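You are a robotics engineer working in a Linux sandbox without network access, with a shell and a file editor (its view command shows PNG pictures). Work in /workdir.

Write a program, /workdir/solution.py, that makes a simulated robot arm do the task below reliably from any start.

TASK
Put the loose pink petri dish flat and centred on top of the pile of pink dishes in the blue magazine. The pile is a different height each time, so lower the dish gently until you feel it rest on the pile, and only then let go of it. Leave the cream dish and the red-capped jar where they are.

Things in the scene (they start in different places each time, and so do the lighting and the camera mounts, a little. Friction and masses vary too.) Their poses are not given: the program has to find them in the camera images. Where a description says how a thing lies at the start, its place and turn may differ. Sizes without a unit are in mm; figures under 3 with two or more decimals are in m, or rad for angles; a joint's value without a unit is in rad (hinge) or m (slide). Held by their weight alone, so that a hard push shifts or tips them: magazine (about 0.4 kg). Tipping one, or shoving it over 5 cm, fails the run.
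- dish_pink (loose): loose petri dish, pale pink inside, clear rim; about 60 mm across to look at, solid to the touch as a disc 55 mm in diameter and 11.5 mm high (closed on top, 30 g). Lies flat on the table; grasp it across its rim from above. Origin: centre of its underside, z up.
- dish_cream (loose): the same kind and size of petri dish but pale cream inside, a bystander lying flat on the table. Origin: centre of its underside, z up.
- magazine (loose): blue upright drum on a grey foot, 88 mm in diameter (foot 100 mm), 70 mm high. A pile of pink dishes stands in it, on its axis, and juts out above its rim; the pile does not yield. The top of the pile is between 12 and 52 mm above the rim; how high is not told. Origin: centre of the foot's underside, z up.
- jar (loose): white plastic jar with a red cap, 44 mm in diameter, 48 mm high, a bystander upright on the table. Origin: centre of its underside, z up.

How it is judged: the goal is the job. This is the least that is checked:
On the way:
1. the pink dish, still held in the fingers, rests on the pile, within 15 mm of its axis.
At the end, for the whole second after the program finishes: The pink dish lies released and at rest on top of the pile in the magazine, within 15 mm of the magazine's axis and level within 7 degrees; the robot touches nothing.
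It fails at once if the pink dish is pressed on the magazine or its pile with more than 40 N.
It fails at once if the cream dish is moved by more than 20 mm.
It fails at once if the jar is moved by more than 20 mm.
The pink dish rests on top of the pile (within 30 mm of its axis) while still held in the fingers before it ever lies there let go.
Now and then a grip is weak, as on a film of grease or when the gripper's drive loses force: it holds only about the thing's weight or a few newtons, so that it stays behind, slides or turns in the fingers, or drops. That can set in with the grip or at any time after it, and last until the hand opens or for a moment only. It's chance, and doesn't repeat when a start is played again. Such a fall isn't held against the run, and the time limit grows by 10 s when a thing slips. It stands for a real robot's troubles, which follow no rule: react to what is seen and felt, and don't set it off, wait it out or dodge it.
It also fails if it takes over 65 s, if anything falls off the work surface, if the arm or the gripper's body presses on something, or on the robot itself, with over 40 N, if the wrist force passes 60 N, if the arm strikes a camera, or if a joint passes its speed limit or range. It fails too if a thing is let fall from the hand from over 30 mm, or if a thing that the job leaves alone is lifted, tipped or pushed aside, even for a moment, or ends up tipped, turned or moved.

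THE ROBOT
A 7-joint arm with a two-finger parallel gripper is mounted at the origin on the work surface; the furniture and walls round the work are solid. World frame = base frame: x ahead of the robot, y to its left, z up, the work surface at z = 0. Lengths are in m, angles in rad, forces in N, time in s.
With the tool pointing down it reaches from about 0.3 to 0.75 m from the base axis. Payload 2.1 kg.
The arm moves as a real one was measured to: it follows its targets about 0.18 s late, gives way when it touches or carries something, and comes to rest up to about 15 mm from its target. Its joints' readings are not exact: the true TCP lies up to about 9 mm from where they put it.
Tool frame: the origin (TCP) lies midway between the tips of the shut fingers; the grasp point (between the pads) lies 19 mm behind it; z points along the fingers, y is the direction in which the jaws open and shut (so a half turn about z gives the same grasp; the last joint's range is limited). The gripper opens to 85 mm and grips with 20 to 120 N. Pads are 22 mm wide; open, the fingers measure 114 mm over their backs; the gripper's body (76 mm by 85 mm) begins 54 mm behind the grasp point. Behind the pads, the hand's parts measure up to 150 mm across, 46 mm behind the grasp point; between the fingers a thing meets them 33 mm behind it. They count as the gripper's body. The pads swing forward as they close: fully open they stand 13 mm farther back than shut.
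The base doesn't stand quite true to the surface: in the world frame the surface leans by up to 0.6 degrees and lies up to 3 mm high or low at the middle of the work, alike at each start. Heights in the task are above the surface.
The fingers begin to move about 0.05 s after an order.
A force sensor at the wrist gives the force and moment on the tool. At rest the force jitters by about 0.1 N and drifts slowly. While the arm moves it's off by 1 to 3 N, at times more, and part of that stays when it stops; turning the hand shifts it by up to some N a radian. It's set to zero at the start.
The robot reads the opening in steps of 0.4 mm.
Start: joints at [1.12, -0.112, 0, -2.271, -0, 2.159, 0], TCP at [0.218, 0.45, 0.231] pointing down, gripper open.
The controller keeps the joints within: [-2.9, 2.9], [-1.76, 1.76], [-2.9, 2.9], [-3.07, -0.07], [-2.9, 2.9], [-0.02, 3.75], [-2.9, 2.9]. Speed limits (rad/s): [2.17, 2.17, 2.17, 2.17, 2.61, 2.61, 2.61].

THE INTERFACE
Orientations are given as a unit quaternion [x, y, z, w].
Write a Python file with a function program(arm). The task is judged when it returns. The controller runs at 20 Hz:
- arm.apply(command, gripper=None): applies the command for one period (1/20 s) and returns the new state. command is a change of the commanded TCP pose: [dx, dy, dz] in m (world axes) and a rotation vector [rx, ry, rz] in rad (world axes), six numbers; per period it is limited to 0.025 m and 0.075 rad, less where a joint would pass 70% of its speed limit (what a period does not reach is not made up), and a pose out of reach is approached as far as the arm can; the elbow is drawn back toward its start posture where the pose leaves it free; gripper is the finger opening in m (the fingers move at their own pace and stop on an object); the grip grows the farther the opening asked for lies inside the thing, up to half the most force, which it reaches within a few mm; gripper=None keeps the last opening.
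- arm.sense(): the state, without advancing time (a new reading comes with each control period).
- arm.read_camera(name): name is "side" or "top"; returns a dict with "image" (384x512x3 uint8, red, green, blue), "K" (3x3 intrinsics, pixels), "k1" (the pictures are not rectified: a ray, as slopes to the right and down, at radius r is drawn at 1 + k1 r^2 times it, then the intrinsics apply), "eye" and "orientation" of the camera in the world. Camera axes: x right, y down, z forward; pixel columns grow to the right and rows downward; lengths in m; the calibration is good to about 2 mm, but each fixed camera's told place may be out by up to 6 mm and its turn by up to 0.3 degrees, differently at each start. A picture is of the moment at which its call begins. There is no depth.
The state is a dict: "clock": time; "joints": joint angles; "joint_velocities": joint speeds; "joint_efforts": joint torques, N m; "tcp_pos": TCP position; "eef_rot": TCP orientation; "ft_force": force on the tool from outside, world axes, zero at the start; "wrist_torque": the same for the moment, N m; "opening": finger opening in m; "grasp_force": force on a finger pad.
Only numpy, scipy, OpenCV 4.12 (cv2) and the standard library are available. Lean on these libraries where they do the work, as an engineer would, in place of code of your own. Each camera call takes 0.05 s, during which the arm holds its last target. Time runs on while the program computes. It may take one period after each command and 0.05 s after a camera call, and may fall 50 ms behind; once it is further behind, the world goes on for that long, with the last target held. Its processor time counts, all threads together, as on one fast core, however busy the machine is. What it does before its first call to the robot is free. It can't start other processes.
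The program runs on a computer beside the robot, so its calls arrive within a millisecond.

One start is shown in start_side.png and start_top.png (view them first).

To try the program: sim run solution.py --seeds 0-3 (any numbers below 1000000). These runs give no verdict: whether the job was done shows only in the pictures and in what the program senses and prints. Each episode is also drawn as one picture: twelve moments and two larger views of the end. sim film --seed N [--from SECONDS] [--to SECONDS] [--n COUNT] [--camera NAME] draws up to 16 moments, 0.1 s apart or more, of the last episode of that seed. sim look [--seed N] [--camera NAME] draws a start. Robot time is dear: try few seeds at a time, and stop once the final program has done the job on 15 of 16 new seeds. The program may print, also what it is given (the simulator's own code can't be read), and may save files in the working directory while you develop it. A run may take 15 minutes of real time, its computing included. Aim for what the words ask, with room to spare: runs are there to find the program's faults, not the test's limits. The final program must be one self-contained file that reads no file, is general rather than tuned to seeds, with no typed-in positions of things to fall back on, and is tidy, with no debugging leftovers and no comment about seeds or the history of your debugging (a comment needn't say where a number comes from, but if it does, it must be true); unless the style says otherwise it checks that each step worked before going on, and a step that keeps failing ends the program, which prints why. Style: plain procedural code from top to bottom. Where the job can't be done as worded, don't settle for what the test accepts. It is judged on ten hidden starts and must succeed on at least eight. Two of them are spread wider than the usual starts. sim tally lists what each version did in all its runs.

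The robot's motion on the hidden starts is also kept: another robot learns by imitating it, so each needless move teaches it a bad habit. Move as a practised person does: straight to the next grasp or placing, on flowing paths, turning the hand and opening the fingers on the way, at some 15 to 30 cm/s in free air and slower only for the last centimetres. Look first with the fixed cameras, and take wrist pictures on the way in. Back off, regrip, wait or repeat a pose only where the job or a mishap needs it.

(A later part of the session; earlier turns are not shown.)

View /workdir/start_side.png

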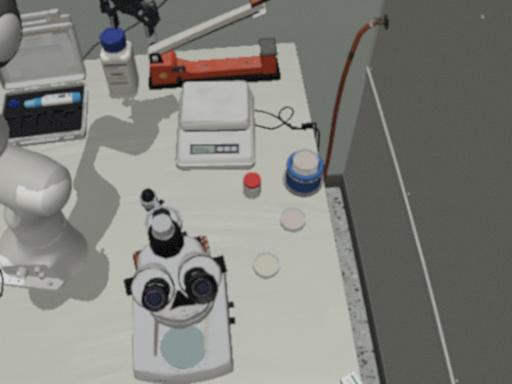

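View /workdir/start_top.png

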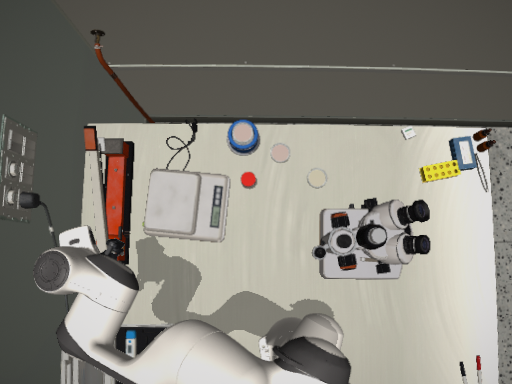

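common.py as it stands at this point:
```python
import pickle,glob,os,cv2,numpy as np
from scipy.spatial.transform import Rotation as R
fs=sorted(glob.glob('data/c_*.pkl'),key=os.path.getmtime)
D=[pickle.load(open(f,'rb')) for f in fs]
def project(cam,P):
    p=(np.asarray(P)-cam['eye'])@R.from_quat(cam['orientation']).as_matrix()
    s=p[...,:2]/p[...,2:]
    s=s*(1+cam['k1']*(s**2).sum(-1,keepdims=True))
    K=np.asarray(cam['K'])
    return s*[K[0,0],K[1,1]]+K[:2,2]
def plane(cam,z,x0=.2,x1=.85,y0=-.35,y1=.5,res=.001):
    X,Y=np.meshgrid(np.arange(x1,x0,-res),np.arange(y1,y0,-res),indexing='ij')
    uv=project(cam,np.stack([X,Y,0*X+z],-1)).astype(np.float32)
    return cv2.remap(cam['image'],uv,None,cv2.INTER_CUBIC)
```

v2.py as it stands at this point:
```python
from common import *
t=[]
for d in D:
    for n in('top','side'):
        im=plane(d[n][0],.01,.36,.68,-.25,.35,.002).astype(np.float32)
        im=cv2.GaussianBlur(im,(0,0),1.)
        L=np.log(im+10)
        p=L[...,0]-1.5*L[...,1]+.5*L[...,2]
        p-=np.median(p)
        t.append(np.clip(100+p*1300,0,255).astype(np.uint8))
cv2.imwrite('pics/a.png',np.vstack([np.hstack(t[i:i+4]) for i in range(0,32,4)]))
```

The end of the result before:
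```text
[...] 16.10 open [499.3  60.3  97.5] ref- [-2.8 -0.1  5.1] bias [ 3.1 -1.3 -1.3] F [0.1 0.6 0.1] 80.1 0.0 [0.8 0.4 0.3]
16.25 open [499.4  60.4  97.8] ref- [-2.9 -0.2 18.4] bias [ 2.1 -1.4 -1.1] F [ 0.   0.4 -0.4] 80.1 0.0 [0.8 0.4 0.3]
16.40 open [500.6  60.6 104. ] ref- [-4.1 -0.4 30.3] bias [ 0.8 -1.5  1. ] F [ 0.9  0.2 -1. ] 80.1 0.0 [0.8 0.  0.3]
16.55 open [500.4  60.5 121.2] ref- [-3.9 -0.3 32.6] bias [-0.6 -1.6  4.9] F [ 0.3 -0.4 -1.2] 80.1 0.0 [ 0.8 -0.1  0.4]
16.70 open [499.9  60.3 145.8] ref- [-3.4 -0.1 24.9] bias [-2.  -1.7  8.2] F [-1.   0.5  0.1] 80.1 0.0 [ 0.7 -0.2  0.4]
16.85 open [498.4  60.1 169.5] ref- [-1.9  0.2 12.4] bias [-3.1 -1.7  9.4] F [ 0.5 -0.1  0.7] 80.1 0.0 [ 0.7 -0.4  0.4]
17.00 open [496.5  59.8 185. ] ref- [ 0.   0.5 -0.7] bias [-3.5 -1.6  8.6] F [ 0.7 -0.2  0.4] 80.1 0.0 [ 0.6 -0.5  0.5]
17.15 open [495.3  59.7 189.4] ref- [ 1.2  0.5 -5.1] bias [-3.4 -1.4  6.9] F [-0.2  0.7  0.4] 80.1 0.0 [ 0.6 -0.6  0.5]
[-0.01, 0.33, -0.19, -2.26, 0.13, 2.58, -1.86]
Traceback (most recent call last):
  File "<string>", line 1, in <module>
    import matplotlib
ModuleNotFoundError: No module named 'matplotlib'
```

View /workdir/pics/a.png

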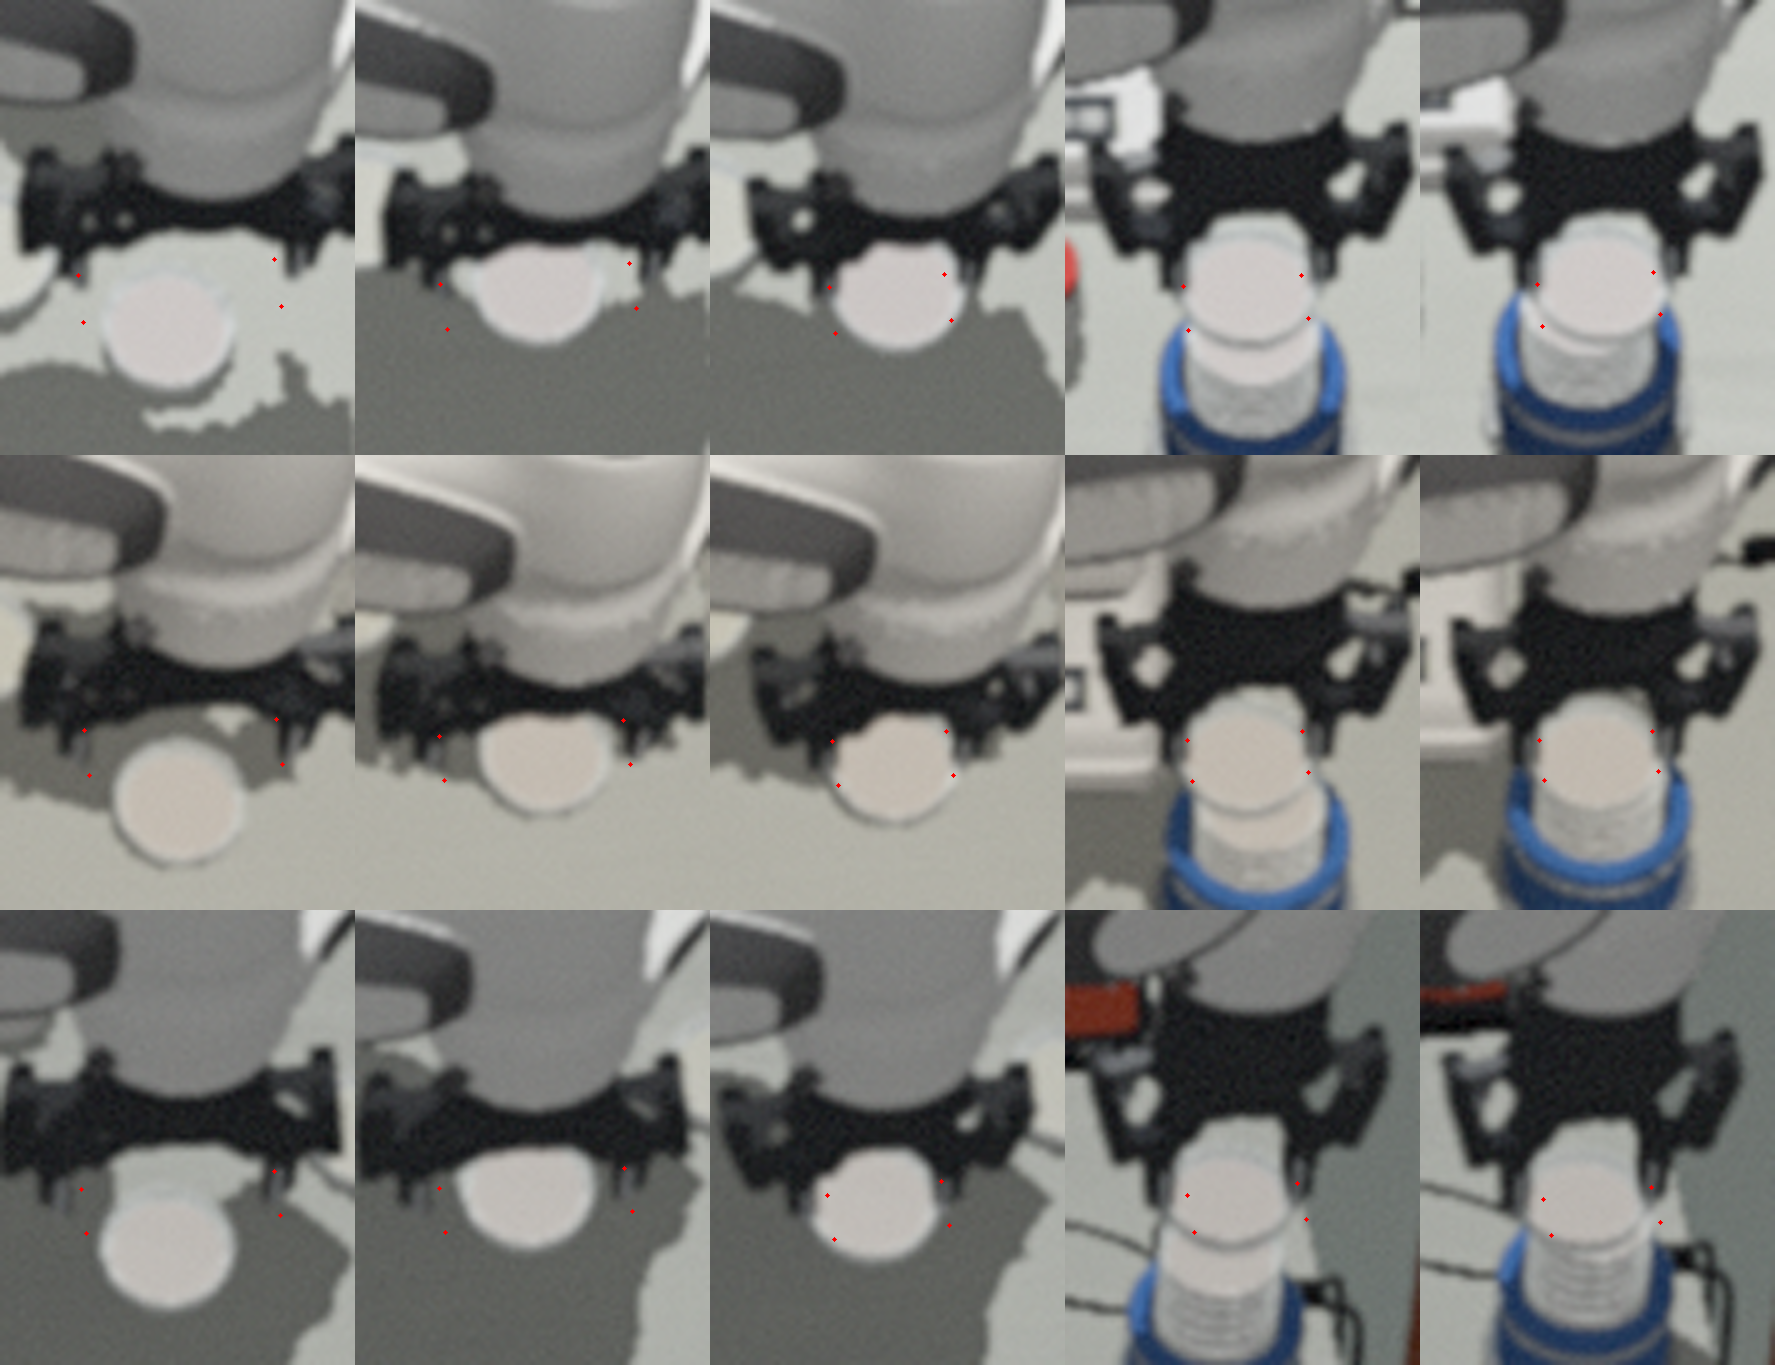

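```bash
cd /workdir; cat > solution.py <<'E'
"""Put the loose pink petri dish on the pile in the blue magazine.

The two fixed cameras locate things, the fingertips feel for the table, the side
camera centres the held dish over the pile, and the wrist feels it come to rest.
Units are m, rad, N and s. A yaw is the heading of the tool's x axis.
"""
import cv2
import numpy as np
from scipy.interpolate import BPoly
from scipy.spatial.transform import Rotation

# The things
DISH_HEIGHT = 0.0115
DISH_WIDTH = 0.055
DISH_RADIUS = 0.029           # outer edge, as seen
FILLING_RADIUS = 0.026        # coloured inside
DRUM_RADIUS, DRUM_HEIGHT = 0.044, 0.070
PILE_LOWEST, PILE_HIGHEST = 0.082, 0.122
JAR_RADIUS, JAR_HEIGHT = 0.022, 0.048

# Vision. A colour weighs log(R, G, B), scaled so that a faint edge rises by 1 a cell.
CELL = 0.002
REACH_CENTRE, REACH_HALF = (0.5, 0.05), (0.22, 0.42)
PINK = np.float32([1, -1.5, 0.5]) / 0.004
BLUE = np.float32([-1, 0, 1]) / 0.05
RED = np.float32([1, -1, 0]) / 0.08
GREY = np.float32([1, 1, 1]) / 0.03
SEEN = 0.4                    # least score of a circle that may be partly hidden
SEEN_WELL = 0.65

# Motion
PERIOD = 0.05
TRAVEL_SPEED, CARRY_SPEED, NEAR_SPEED, TOUCH_SPEED = 0.28, 0.22, 0.04, 0.02
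ACCELERATION, BRAKING = 0.6, 0.35
TURN_SPEED = 1.2
GAIN_P, GAIN_I = 1.0, 0.22
TOUCH_FORCE, BUMP_FORCE = 3.0, 18.0
HEIGHT_DOUBT = 0.015          # how far the table may be from where the joints put it
HOVER = 0.03                  # gap under the held dish when it is sighted

# The hand
OPEN, SQUEEZE, RELEASE = 0.082, 0.044, 0.074
HELD_NARROWEST, HELD_WIDEST = 0.048, 0.060
FIRM_GRIP = 15.0
ATTEMPTS = 4


# ---------------------------------------------------------------- vision

def project(cam, points):
    """Pixels at which world points are drawn."""
    local = (points - cam["eye"]) @ Rotation.from_quat(cam["orientation"]).as_matrix()
    slope = local[..., :2] / local[..., 2:]
    slope = slope * (1 + cam["k1"] * (slope ** 2).sum(-1, keepdims=True))
    K = np.asarray(cam["K"])
    return slope * [K[0, 0], K[1, 1]] + K[:2, 2]


def along_ray(cam, point, z):
    """The xy at which the line of sight through a point passes height z."""
    eye = np.asarray(cam["eye"])
    return (eye + (point - eye) * (z - eye[2]) / (point[2] - eye[2]))[:2]


def plan_view(cam, z, centre, half):
    """The picture's log colours laid on the level plane at z, and each cell's xy."""
    axes = [c + np.arange(-h, h, CELL) for c, h in zip(centre, np.broadcast_to(half, 2))]
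    xy = np.stack(np.meshgrid(*axes, indexing="ij"), -1)
    pixels = project(cam, np.dstack([xy, np.full(xy.shape[:2], z)]))
    view = cv2.remap(np.float32(cam["image"]), np.float32(pixels), None,
                     cv2.INTER_LINEAR, borderMode=cv2.BORDER_REPLICATE)
    return np.log(cv2.GaussianBlur(view, (0, 0), 1.0) + 10), xy


def edges(channel):
    """Gradient directions as complex numbers, of length near 1 on any clear edge."""
    gradient = (cv2.Sobel(channel, -1, 0, 1) + 1j * cv2.Sobel(channel, -1, 1, 0)) / 8
    return gradient / np.sqrt(1 + abs(gradient) ** 2)


def find_circle(cam, colour, radius, z, centre=REACH_CENTRE, half=REACH_HALF,
                avoid=(), plain=False, either_sign=False):
    """Centre and score (about the share of its edge seen) of the best circle at height z.

    avoid lists (point, radius) places to pass over; plain asks for an even inside;
    either_sign accepts an edge that is lighter on either side.
    """
    view, xy = plan_view(cam, z, centre, np.add(half, radius))
    size = int(radius / CELL) + 3
    i, j = np.mgrid[-size:size + 1, -size:size + 1]
    ring = np.exp(-0.5 * ((np.hypot(i, j) - radius / CELL) / 0.8) ** 2)
    power = 2 if either_sign else 1
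    kernel = ring / ring.sum() * (-np.exp(1j * np.arctan2(j, i))) ** power
    field = edges(view @ colour) ** power
    score = cv2.filter2D(field.real, -1, kernel.real) + cv2.filter2D(field.imag, -1, kernel.imag)
    if plain:
        inside = np.hypot(i, j) < 0.6 * radius / CELL
        score -= cv2.filter2D(abs(edges(view @ GREY / 2)) ** 2, -1, inside / inside.sum())

    allowed = (abs(xy - centre) <= half).all(-1)
    for point, keep_off in avoid:
        allowed &= np.linalg.norm(xy - along_ray(cam, point, z), axis=-1) > keep_off
    _, best, _, (col, row) = cv2.minMaxLoc(score, np.uint8(allowed))
    subcell = [0.5 * (a - c) / min(a - 2 * b + c, -1e-6)
               for a, b, c in (score[row - 1:row + 2, col], score[row, col - 1:col + 2])]
    return xy[row, col] + CELL * np.clip(subcell, -1, 1), best


def require(found, what):
    """The centre of a circle without which the job can't go on."""
    centre, score = found
    if score < SEEN:
        raise RuntimeError(f"the {what} is not to be seen")
    return centre


def find_dish_on_table(cam, pile, jar, centre=REACH_CENTRE, half=REACH_HALF):
    """The best pink disc on the table, other than the pile's top and the jar's cap."""
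    return find_circle(cam, PINK, FILLING_RADIUS, DISH_HEIGHT, centre, half,
                       avoid=[(pile, 0.03), (jar, 0.025)], plain=True)


def measure_pile(side, axis):
    """Height at which the line of sight to the pile's pink top meets the magazine's axis."""
    middle = (PILE_LOWEST + PILE_HIGHEST) / 2
    seen = require(find_circle(side, PINK, FILLING_RADIUS, middle, axis, 0.025), "pile")
    slant = (seen - side["eye"][:2]) / (middle - side["eye"][2])
    return np.clip(middle + (axis - seen) @ slant / (slant @ slant), PILE_LOWEST, PILE_HIGHEST)


def find_clutter(top, dishes):
    """The xy of cells whose hue is not the table's, the flat dishes left out."""
    view, xy = plan_view(top, DISH_HEIGHT, REACH_CENTRE, REACH_HALF)
    hue = cv2.GaussianBlur(view @ PINK, (0, 0), 1.0)
    distances = [np.linalg.norm(xy - dish, axis=-1) for dish in dishes]
    outside = np.min(distances, axis=0) > DISH_RADIUS + 0.005
    table = np.median(hue[outside & (distances[0] < 0.1)])
    odd = np.uint8(outside & (abs(hue - table) > 4.5))
    return xy[cv2.morphologyEx(odd, cv2.MORPH_OPEN, np.ones((3, 3))) > 0]


def survey(arm):
    """Locate everything, in a frame halfway between the two cameras' calibrations."""
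    top, side = arm.read_camera("top"), arm.read_camera("side")
    axis = require(find_circle(top, BLUE, DRUM_RADIUS, DRUM_HEIGHT), "magazine")
    side_axis = require(find_circle(side, BLUE, DRUM_RADIUS, DRUM_HEIGHT, axis, 0.025), "magazine")
    pile = np.r_[axis, measure_pile(side, side_axis)]
    jar = np.r_[require(find_circle(top, RED, JAR_RADIUS, JAR_HEIGHT), "jar"), JAR_HEIGHT]
    dish = require(find_dish_on_table(top, pile, jar), "pink dish")
    others = [(pile, 0.05), (jar, 0.035), (np.r_[dish, DISH_HEIGHT], 0.04)]
    cream = require(find_circle(top, GREY, DISH_RADIUS, DISH_HEIGHT, avoid=others,
                                plain=True, either_sign=True), "cream dish")
    shift = np.r_[side_axis - axis, 0] / 2
    return {"dish": np.r_[dish, 0] + shift, "pile": pile + shift, "jar": jar + shift,
            "cream": np.r_[cream, DISH_HEIGHT] + shift,
            "clutter": find_clutter(top, [dish, cream]) + shift[:2],
            "shift": {"top": shift, "side": -shift},
            "view_yaw": np.arctan2(*(side_axis - side["eye"][:2])[::-1])}


def take_picture(arm, scene, name):
    """A picture whose calibration is moved into the survey's frame."""
    cam = arm.read_camera(name)
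    return dict(cam, eye=cam["eye"] + scene["shift"][name])


def find_dish_on_pile(side, scene):
    """Centre and score of the topmost pink disc, taken for a dish lying on the pile."""
    pile = scene["pile"]
    return find_circle(side, PINK, FILLING_RADIUS, pile[2] + DISH_HEIGHT, pile[:2], 0.03)


def find_lost_dish(arm, scene):
    """Centre of the dish's underside, on the table or on the pile; None if it is hidden."""
    pile = scene["pile"]
    side = take_picture(arm, scene, "side")
    centre, score = find_dish_on_table(side, pile, scene["jar"])
    if score < SEEN_WELL:
        centre, score = find_dish_on_table(take_picture(arm, scene, "top"), pile, scene["jar"])
    if score >= SEEN_WELL:
        return np.r_[centre, 0]
    centre, score = find_dish_on_pile(side, scene)
    bare_pile = along_ray(side, pile, pile[2] + DISH_HEIGHT)
    if score >= SEEN_WELL and np.linalg.norm(centre - bare_pile) > 0.003:
        return np.r_[centre, pile[2]]
    return None


def sight_held_dish(arm, scene, grasp_z):
    """Level offset of the held dish from the TCP; None if no flat dish shows in the hand."""
    tcp = arm.sense()["tcp_pos"]
    centre, score = find_circle(take_picture(arm, scene, "side"), PINK, FILLING_RADIUS,
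                                tcp[2] - grasp_z + DISH_HEIGHT, tcp[:2], 0.024,
                                avoid=[(scene["pile"], 0.008)])
    return centre - tcp[:2] if score >= SEEN else None


# ---------------------------------------------------------------- planning

def tip_setback(opening):
    """How far behind the TCP the fingertips stand at an opening."""
    return 0.013 * (opening / 0.085) ** 2.8


def gap_to_box(points, centre, yaw, half):
    """Least distance from points to a rectangle with half sizes along the tool's x and y."""
    c, s = np.cos(yaw), np.sin(yaw)
    beyond = abs((points - centre) @ [[c, -s], [s, c]]) - half
    gaps = np.linalg.norm(np.maximum(beyond, 0), axis=-1) + np.minimum(beyond.max(-1), 0)
    return np.min(gaps, initial=1.0)


def choose_yaw(scene, dish, present_yaw):
    """The least turn that leaves room for the fingers and the knuckles above them."""
    clutter = scene["clutter"][np.linalg.norm(scene["clutter"] - dish[:2], axis=1) < 0.12]
    yaws = np.arctan2(dish[1], dish[0]) + np.radians(np.arange(-40, 141, 4))
    room = [min(gap_to_box(clutter, dish[:2], yaw, (0.019, 0.075)),
                gap_to_box(scene["cream"][:2], dish[:2], yaw, (0.012, 0.057)) - DISH_RADIUS,
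                0.022) for yaw in yaws]
    return yaws[np.argmax(room - 0.004 * abs(yaws - present_yaw))]


def bezier(*points):
    """Closely spaced points on the Bezier curve with these control points."""
    return BPoly(np.array(points)[:, None], [0, 1])(np.linspace(0, 1, 200))


def arch(scene, start, goal, lift_first):
    """The lowest smooth path that passes over the things and comes straight down on goal."""
    rim = np.r_[scene["pile"][:2], DRUM_HEIGHT]
    things = [(scene["pile"], DISH_RADIUS), (rim, DRUM_RADIUS),
              (scene["jar"], JAR_RADIUS), (scene["cream"], DISH_RADIUS)]
    for height in np.arange(max(start[2], goal[2] + 0.02), 0.32, 0.01):
        up, over = np.r_[start[:2], height], np.r_[goal[:2], height]
        rise = [(start + up) / 2, up] if lift_first else []
        path = bezier(start, *rise, over, (over + goal) / 2, goal)
        clear = True
        for top, radius in things:
            distance = np.linalg.norm(path[:, :2] - top[:2], axis=1)
            low = path[:, 2] < top[2] + 0.025
            # An end that is itself low and close to a thing sets how close the path may come.
            keep_off = min([radius + 0.07] + [distance[i] - 0.006 for i in (0, -1) if low[i]])
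            clear &= not np.any(low & (distance < keep_off))
        if clear:
            break
    return path


# ---------------------------------------------------------------- motion

def start_servo(arm):
    """The servo's memory: what is wanted of the arm, and what it was last told."""
    state = arm.sense()
    tcp, rotation = np.array(state["tcp_pos"]), Rotation.from_quat(state["eef_rot"])
    return {"wanted": [tcp] * 5, "yaw": rotation.as_euler("xyz")[2], "trim": np.zeros(3),
            "told": tcp, "told_rotation": rotation}


def step(arm, servo, point, opening=None):
    """One period toward point, pointing down, with PI feedback against the joints' friction."""
    due = 0.4 * servo["wanted"][0] + 0.6 * servo["wanted"][1]    # allows for the arm's lag
    error = due - arm.sense()["tcp_pos"]
    servo["trim"] = np.clip(servo["trim"] + GAIN_I * error, -0.02, 0.02)
    servo["wanted"] = servo["wanted"][1:] + [point]
    move = point + servo["trim"] + GAIN_P * np.clip(error, -0.01, 0.01) - servo["told"]
    move *= 0.02 / max(np.linalg.norm(move), 0.02)
    rotation = Rotation.from_euler("xz", [np.pi, servo["yaw"]])
    turn = (rotation * servo["told_rotation"].inv()).as_rotvec()
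    servo["told"], servo["told_rotation"] = servo["told"] + move, rotation
    return arm.apply(np.r_[move, turn], opening)


def holding(state):
    """Whether the fingers stand a dish's width apart."""
    return HELD_NARROWEST < state["opening"] < HELD_WIDEST


def brake(arm, servo):
    """Come smoothly to a stop, without going any lower."""
    stride = servo["wanted"][-1] - servo["wanted"][-2]
    stride[2] = max(stride[2], 0)
    for share in (0.8, 0.6, 0.4, 0.2, 0):
        step(arm, servo, servo["wanted"][-1] + share * stride)


def follow(arm, servo, path, top_speed, end_speed=0.0, yaw=None, opening=None, loaded=False):
    """Run along a path, turning on the way. False if a loaded hand loses the dish."""
    marks = np.r_[0, np.cumsum(np.linalg.norm(np.diff(path, axis=0), axis=1))]
    length, first_yaw = marks[-1], servo["yaw"]
    turn = 0.0 if yaw is None else yaw - first_yaw
    top_speed = min(top_speed, TURN_SPEED * length / (1.5 * abs(turn) + 1e-9))
    speed = np.linalg.norm(servo["wanted"][-1] - servo["wanted"][-2]) / PERIOD
    done = 0.0
    while done < length:
        left = max(length - done - speed * PERIOD / 2, 1e-4)
        speed = min(top_speed, speed + ACCELERATION * PERIOD,
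                    np.sqrt(end_speed ** 2 + 2 * BRAKING * left))
        done = min(done + speed * PERIOD, length)
        share = done / length
        servo["yaw"] = first_yaw + turn * share ** 2 * (3 - 2 * share)
        state = step(arm, servo, np.array([np.interp(done, marks, c) for c in path.T]), opening)
        if np.linalg.norm(state["ft_force"]) > BUMP_FORCE:
            arm.apply(np.r_[state["tcp_pos"] - servo["told"], 0, 0, 0])
            raise RuntimeError("the hand met something on its way")
        if loaded and not holding(state):
            brake(arm, servo)
            return False
    return True


def rise(arm, servo, z, opening):
    """Go straight up to z, unless the hand is there already."""
    here = servo["wanted"][-1]
    if z > here[2]:
        follow(arm, servo, bezier(here, np.r_[here[:2], z]), CARRY_SPEED, opening=opening)


def lower_to_touch(arm, servo, lowest, loaded=False):
    """Creep down until the wrist feels support. False at lowest, or if the dish is lost."""
    forces = [arm.sense()["ft_force"][2]]
    while servo["wanted"][-1][2] > lowest:
        state = step(arm, servo, servo["wanted"][-1] - [0, 0, TOUCH_SPEED * PERIOD])
        if loaded and not holding(state):
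            return False
        forces.append(state["ft_force"][2])
        push = np.array(forces[-2:]) - np.median(forces[:8])
        if push.min() > TOUCH_FORCE or push[-1] > 2 * TOUCH_FORCE:
            servo["wanted"] = [np.r_[servo["wanted"][-1][:2], state["tcp_pos"][2]]] * 5
            return True
    return False


# ---------------------------------------------------------------- the job

def close_on_dish(arm, servo, tips_z):
    """Close with the fingertips kept at tips_z as they swing. True for a firm grip."""
    xy = servo["wanted"][-1][:2]
    openings = np.linspace(OPEN, DISH_WIDTH, 10)
    # The arm is slower than the fingers, so it sets out three periods ahead of them.
    for ahead, opening in zip(np.r_[openings, [DISH_WIDTH] * 6],
                              np.r_[[OPEN] * 3, openings, [SQUEEZE] * 3]):
        state = step(arm, servo, np.r_[xy, tips_z - tip_setback(ahead)], opening)
    return holding(state) and state["grasp_force"] > FIRM_GRIP


def pick(arm, servo, scene):
    """Grip the dish where it lies. Gives the TCP's height over its underside, or None."""
    dish, here = scene["dish"], servo["wanted"][-1]
    on_pile = dish[2] > 0
    tips_z = scene["table_z"] + dish[2] + 0.004 if on_pile else HEIGHT_DOUBT
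    goal = np.r_[dish[:2], tips_z - tip_setback(OPEN)]
    beside = np.linalg.norm(goal[:2] - here[:2]) > 0.03 and here[2] < 0.15
    follow(arm, servo, arch(scene, here, goal, lift_first=beside), TRAVEL_SPEED, TOUCH_SPEED,
           choose_yaw(scene, dish, servo["yaw"]), OPEN)
    if not on_pile:
        if not lower_to_touch(arm, servo, -HEIGHT_DOUBT - tip_setback(OPEN)):
            raise RuntimeError("the fingertips felt no table beside the dish")
        scene["table_z"] = servo["wanted"][-1][2] + tip_setback(OPEN)
        tips_z = scene["table_z"] + 0.0015
    if not close_on_dish(arm, servo, tips_z):
        return None
    return arm.sense()["tcp_pos"][2] - dish[2]


def let_go(arm, servo):
    """Open the fingers gently and draw the hand up clear."""
    here = servo["wanted"][-1]
    for opening in np.linspace(DISH_WIDTH - 0.002, RELEASE, 6):
        step(arm, servo, here, opening)
    rise(arm, servo, here[2] + 0.05, RELEASE)


def put_back(arm, servo, scene, grasp_z):
    """Lay a badly held dish on the table where it was taken, to grip it afresh."""
    goal = np.r_[scene["free_place"], grasp_z + HOVER]
    path = arch(scene, servo["wanted"][-1], goal, lift_first=True)
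    yaw = choose_yaw(scene, goal, servo["yaw"])
    if not follow(arm, servo, path, CARRY_SPEED, TOUCH_SPEED, yaw, loaded=True):
        return
    if lower_to_touch(arm, servo, grasp_z - HEIGHT_DOUBT, loaded=True):
        let_go(arm, servo)
    elif holding(arm.sense()):
        raise RuntimeError("the dish found no support on the table")


def rest_on_pile(arm, servo, scene, grasp_z):
    """Carry the dish over and lower it until it rests. Gives what went wrong, or None."""
    seat = scene["pile"] + [0, 0, grasp_z]
    # With the jaws across its line of sight, the side camera sees the dish between them.
    yaw = np.clip(servo["yaw"], scene["view_yaw"] - 0.5, scene["view_yaw"] + 0.5)
    path = arch(scene, servo["wanted"][-1], seat + [0, 0, HOVER], lift_first=True)
    if not follow(arm, servo, path, CARRY_SPEED, NEAR_SPEED, yaw, loaded=True):
        return "the dish slipped out of the fingers"

    offset = sight_held_dish(arm, scene, grasp_z)
    if offset is None:
        return "no flat dish shows between the fingers"
    here, near = servo["wanted"][-1], seat + np.r_[-offset, 0.008]
    path = bezier(here, here - [0, 0, 0.004], near + [0, 0, 0.014], near)
    if not (follow(arm, servo, path, NEAR_SPEED, TOUCH_SPEED, loaded=True)
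            and lower_to_touch(arm, servo, seat[2] - HEIGHT_DOUBT, loaded=True)):
        return "the dish was not felt to rest on the pile"
    if servo["wanted"][-1][2] > seat[2] + 0.008:
        return "the dish touched too early, so it hangs askew"
    return None


def find_dish_again(arm, servo, scene, home):
    """Look for the dish after a mishap, moving the arm aside only if it hides it."""
    here = servo["wanted"][-1]
    over_pile = np.linalg.norm(here[:2] - scene["pile"][:2]) < DRUM_RADIUS
    rise(arm, servo, 0.05 + (scene["pile"][2] if over_pile else 0), OPEN)
    dish = find_lost_dish(arm, scene)
    if dish is None:
        here = servo["wanted"][-1]
        aside = np.r_[0.8 * home[:2] + 0.2 * here[:2], home[2]]
        up = np.r_[here[:2], home[2]]
        follow(arm, servo, bezier(here, up, up, aside), TRAVEL_SPEED,
               yaw=scene["view_yaw"], opening=OPEN)
        dish = find_lost_dish(arm, scene)
    if dish is None:
        raise RuntimeError("the pink dish is not to be seen lying flat anywhere")
    return dish


def stack_dish(arm):
    """Pick, place and check, trying again after a mishap."""
    servo = start_servo(arm)
    home = servo["told"]
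    scene = survey(arm)
    scene["free_place"] = scene["dish"][:2]
    for attempt in range(ATTEMPTS):
        if attempt:
            scene["dish"] = find_dish_again(arm, servo, scene, home)
        grasp_z = pick(arm, servo, scene)
        if grasp_z is None:
            print("Mishap: no firm grip on the dish.")
            let_go(arm, servo)
            continue
        trouble = rest_on_pile(arm, servo, scene, grasp_z)
        if trouble:
            print(f"Mishap: {trouble}.")
            if holding(arm.sense()):
                put_back(arm, servo, scene, grasp_z)
            continue
        let_go(arm, servo)
        centre, score = find_dish_on_pile(take_picture(arm, scene, "side"), scene)
        miss = np.linalg.norm(centre - scene["pile"][:2])
        if score >= SEEN and miss < 0.01:
            print(f"Done: the dish lies on the pile, seen {1000 * miss:.1f} mm from its axis.")
            return
        print("Mishap: the dish does not lie centred on the pile.")
    raise RuntimeError(f"{ATTEMPTS} attempts all went wrong")


def program(arm):
    cv2.setNumThreads(1)
    try:
        stack_dish(arm)
    except RuntimeError as reason:
        print(f"Stopped: {reason}.")
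E
cat > hook.py <<'E'

# ---- development wrapper
import pickle as _pk
_program=program
_fc=find_circle
_L=dict(log=[],pics=[],fc=[],ev=[])
def find_circle(cam,colour,radius,z,*a,**k):
    r=_fc(cam,colour,radius,z,*a,**k);_L['fc'].append((radius,z,r));return r
def _wrap(n,show):
    f=globals()[n]
    def g(*a,**k):
        _L['tag']=n
        r=f(*a,**k);s=_L['arm'].sense()
        _L['ev'].append((n,s,r))
        if show:
            o=r if n!='survey' else {k:np.round(r[k]*1e3).tolist() for k in('dish','pile','jar','cream')}
            print('%.2f'%s['clock'],n,np.round(o,4) if isinstance(o,(np.ndarray,float)) else o,'tcp',np.round(s['tcp_pos']*1e3,1),'Fz %.1f op %.1f gf %.0f'%(s['ft_force'][2],s['opening']*1e3,s['grasp_force']),'sc %.2f'%_L['fc'][-1][2][1])
        return r
    globals()[n]=g
for _n in('survey','choose_yaw','lower_to_touch','close_on_dish','sight_held_dish','find_lost_dish'):_wrap(_n,1)
for _n in('follow','let_go'):_wrap(_n,0)
class _A:
    def __init__(s,a):s.a=a
    def sense(s):return s.a.sense()
    def apply(s,c,g=None):
        if '_inject' in globals():g=_inject(s.a.sense(),g)
        r=s.a.apply(c,g);_L['log'].append(dict(r,cmd=c,g=g,tag=_L.get('tag')));return r
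    def read_camera(s,n):
        st=s.a.sense();c=s.a.read_camera(n);_L['pics'].append((n,st,c));return c
def program(arm):
    a=_L['arm']=_A(arm)
    try:_program(a)
    finally:
        del _L['arm']
        n='%d'%(_L['pics'][0][2]['eye'][0]*1e7);print('id',n)
        _pk.dump(_L,open('/workdir/data/r_%s.pkl'%n,'wb'))
E
cat > v5.py <<'E'
from common import D
import solution as S, numpy as np, time, cv2
np.set_printoptions(precision=2,suppress=True,linewidth=200)
cv2.setNumThreads(1)
fc=S.find_circle;sc=[]
def f(*a,**k):
    r=fc(*a,**k);sc.append(r[1])
    if k.get('plain'):
        k=dict(k,avoid=list(k['avoid'])+[(np.r_[r[0],.0115],.03)]);sc.append(-fc(*a,**k)[1])
    return r
S.find_circle=f
T=[]
for d in D:
    class A:
        def read_camera(s,n):return d[n][0]
    sc.clear();t=time.process_time();s=S.survey(A());t=time.process_time()-t
    l=S.find_lost_dish(A(),s)
    y=S.choose_yaw(s,s['dish'],1.12)
    p=S.arch(s,np.array([.218,.45,.232]),s['dish']+[0,0,.003],False);q=S.arch(s,s['dish'],s['pile']+[0,0,.03],True)
    print(np.array(sc),s['dish']*1e3,(l-s['dish'])*1e3,'yaw %.0f t %.2f'%(np.degrees(y),t),'%.3f %.3f'%(p[:,2].max(),q[:,2].max()-s['pile'][2]))
    c=dict(d['top'][0]);c['eye']=c['eye']+s['shift']['top'];im=cv2.resize(c['image'],None,fx=2,fy=2)
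    for u in S.project(c,np.c_[s['clutter'],np.full(len(s['clutter']),.0115)])[::3]:cv2.circle(im,tuple((u*2).astype(int)),0,(0,255,0))
    cv2.circle(im,tuple((S.project(c,s['cream'])*2).astype(int)),4,(0,0,255))
    j=np.array([-np.sin(y),np.cos(y),0])*.057
    cv2.line(im,*[tuple((S.project(c,s['dish']+k*j)*2).astype(int)) for k in(-1,1)],(255,0,0),2)
    T.append(im[200:520,360:800])
cv2.imwrite('pics/a.png',np.vstack([np.hstack(T[i:i+4]) for i in range(0,16,4)])[...,::-1])
E
python3 v5.py
```

View /workdir/pics/a.png

```text
[ 0.96  0.83  0.8   0.94  0.9  -0.31  0.71 -0.61  0.84 -0.31] [561.64 -68.37   0.  ] [-0.43 -2.26  0.  ] yaw 65 t 0.32 0.232 0.062
[ 0.8   0.66  0.82  0.95  0.93 -0.28  0.8  -0.61  0.87 -0.31] [491.72 -35.5    0.  ] [ 2.98 -0.22  0.  ] yaw 64 t 0.32 0.232 0.040
[ 0.95  0.7   0.8   0.94  0.93 -0.28  0.77 -0.56  0.84 -0.33] [554.44 -64.65   0.  ] [ 0.38 -2.35  0.  ] yaw 65 t 0.28 0.232 0.041
[ 0.94  0.64  0.88  0.94  0.94 -0.32  0.72 -0.56  0.91 -0.3 ] [ 527.74 -110.65    0.  ] [ 0.86 -2.04  0.  ] yaw 108 t 0.33 0.232 0.040
[ 0.95  0.83  0.9   0.95  0.97 -0.31  0.66 -0.53  0.92 -0.32] [485.79  68.67   0.  ] [ 0.99 -2.16  0.  ] yaw 96 t 0.33 0.232 0.041
[ 0.81  0.64  0.94  0.92  0.98 -0.39  0.61 -0.55  0.95 -0.39] [ 487.11 -121.03    0.  ] [0.02 0.79 0.  ] yaw 62 t 0.29 0.232 0.040
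[ 0.92  0.64  0.91  0.94  0.98 -0.34  0.72 -0.55  0.92 -0.37] [545.08  44.95   0.  ] [ 1.66 -1.12  0.  ] yaw 85 t 0.28 0.232 0.054
[ 0.93  0.67  0.83  0.95  0.96 -0.49  0.57 -0.5   0.89 -0.35] [506.19  -0.09   0.  ] [ 0.54 -1.72  0.  ] yaw 64 t 0.30 0.232 0.041
[ 0.93  0.64  0.85  0.95  0.96 -0.32  0.62 -0.53  0.87 -0.36] [418.79   3.24   0.  ] [ 1.7 -0.8  0. ] yaw 64 t 0.34 0.232 0.054
[ 0.91  0.62  0.82  0.92  0.88 -0.25  0.8  -0.57  0.88 -0.36] [516.77 -42.7    0.  ] [ 2.62 -1.4   0.  ] yaw 63 t 0.31 0.232 0.041
[ 0.86  0.63  0.91  0.94  0.97 -0.37  0.59 -0.49  0.92 -0.36] [555.34  12.01   0.  ] [ 2.32 -0.62  0.  ] yaw 65 t 0.28 0.232 0.047
[ 0.92  0.71  0.87  0.93  0.97 -0.27  0.77 -0.59  0.89 -0.32] [476.54 -47.68   0.  ] [ 1.07 -2.68  0.  ] yaw 50 t 0.32 0.232 0.041
[ 0.93  0.63  0.9   0.94  0.97 -0.31  0.55 -0.51  0.93 -0.35] [495.68  57.5    0.  ] [ 2.05 -1.19  0.  ] yaw 83 t 0.33 0.232 0.047
[ 0.87  0.63  0.83  0.94  0.88 -0.27  0.86 -0.59  0.87 -0.31] [510.34  79.64   0.  ] [ 2.43 -0.36  0.  ] yaw 33 t 0.32 0.232 0.083
[ 0.94  0.77  0.79  0.92  0.95 -0.44  0.81 -0.63  0.83 -0.3 ] [476.92  51.32   0.  ] [-0.2  -2.11  0.  ] yaw 102 t 0.28 0.232 0.041
[ 0.93  0.62  0.92  0.91  0.98 -0.39  0.69 -0.57  0.94 -0.37] [531.41  -5.7    0.  ] [ 0.27 -0.34  0.  ] yaw 63 t 0.27 0.232 0.054
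```

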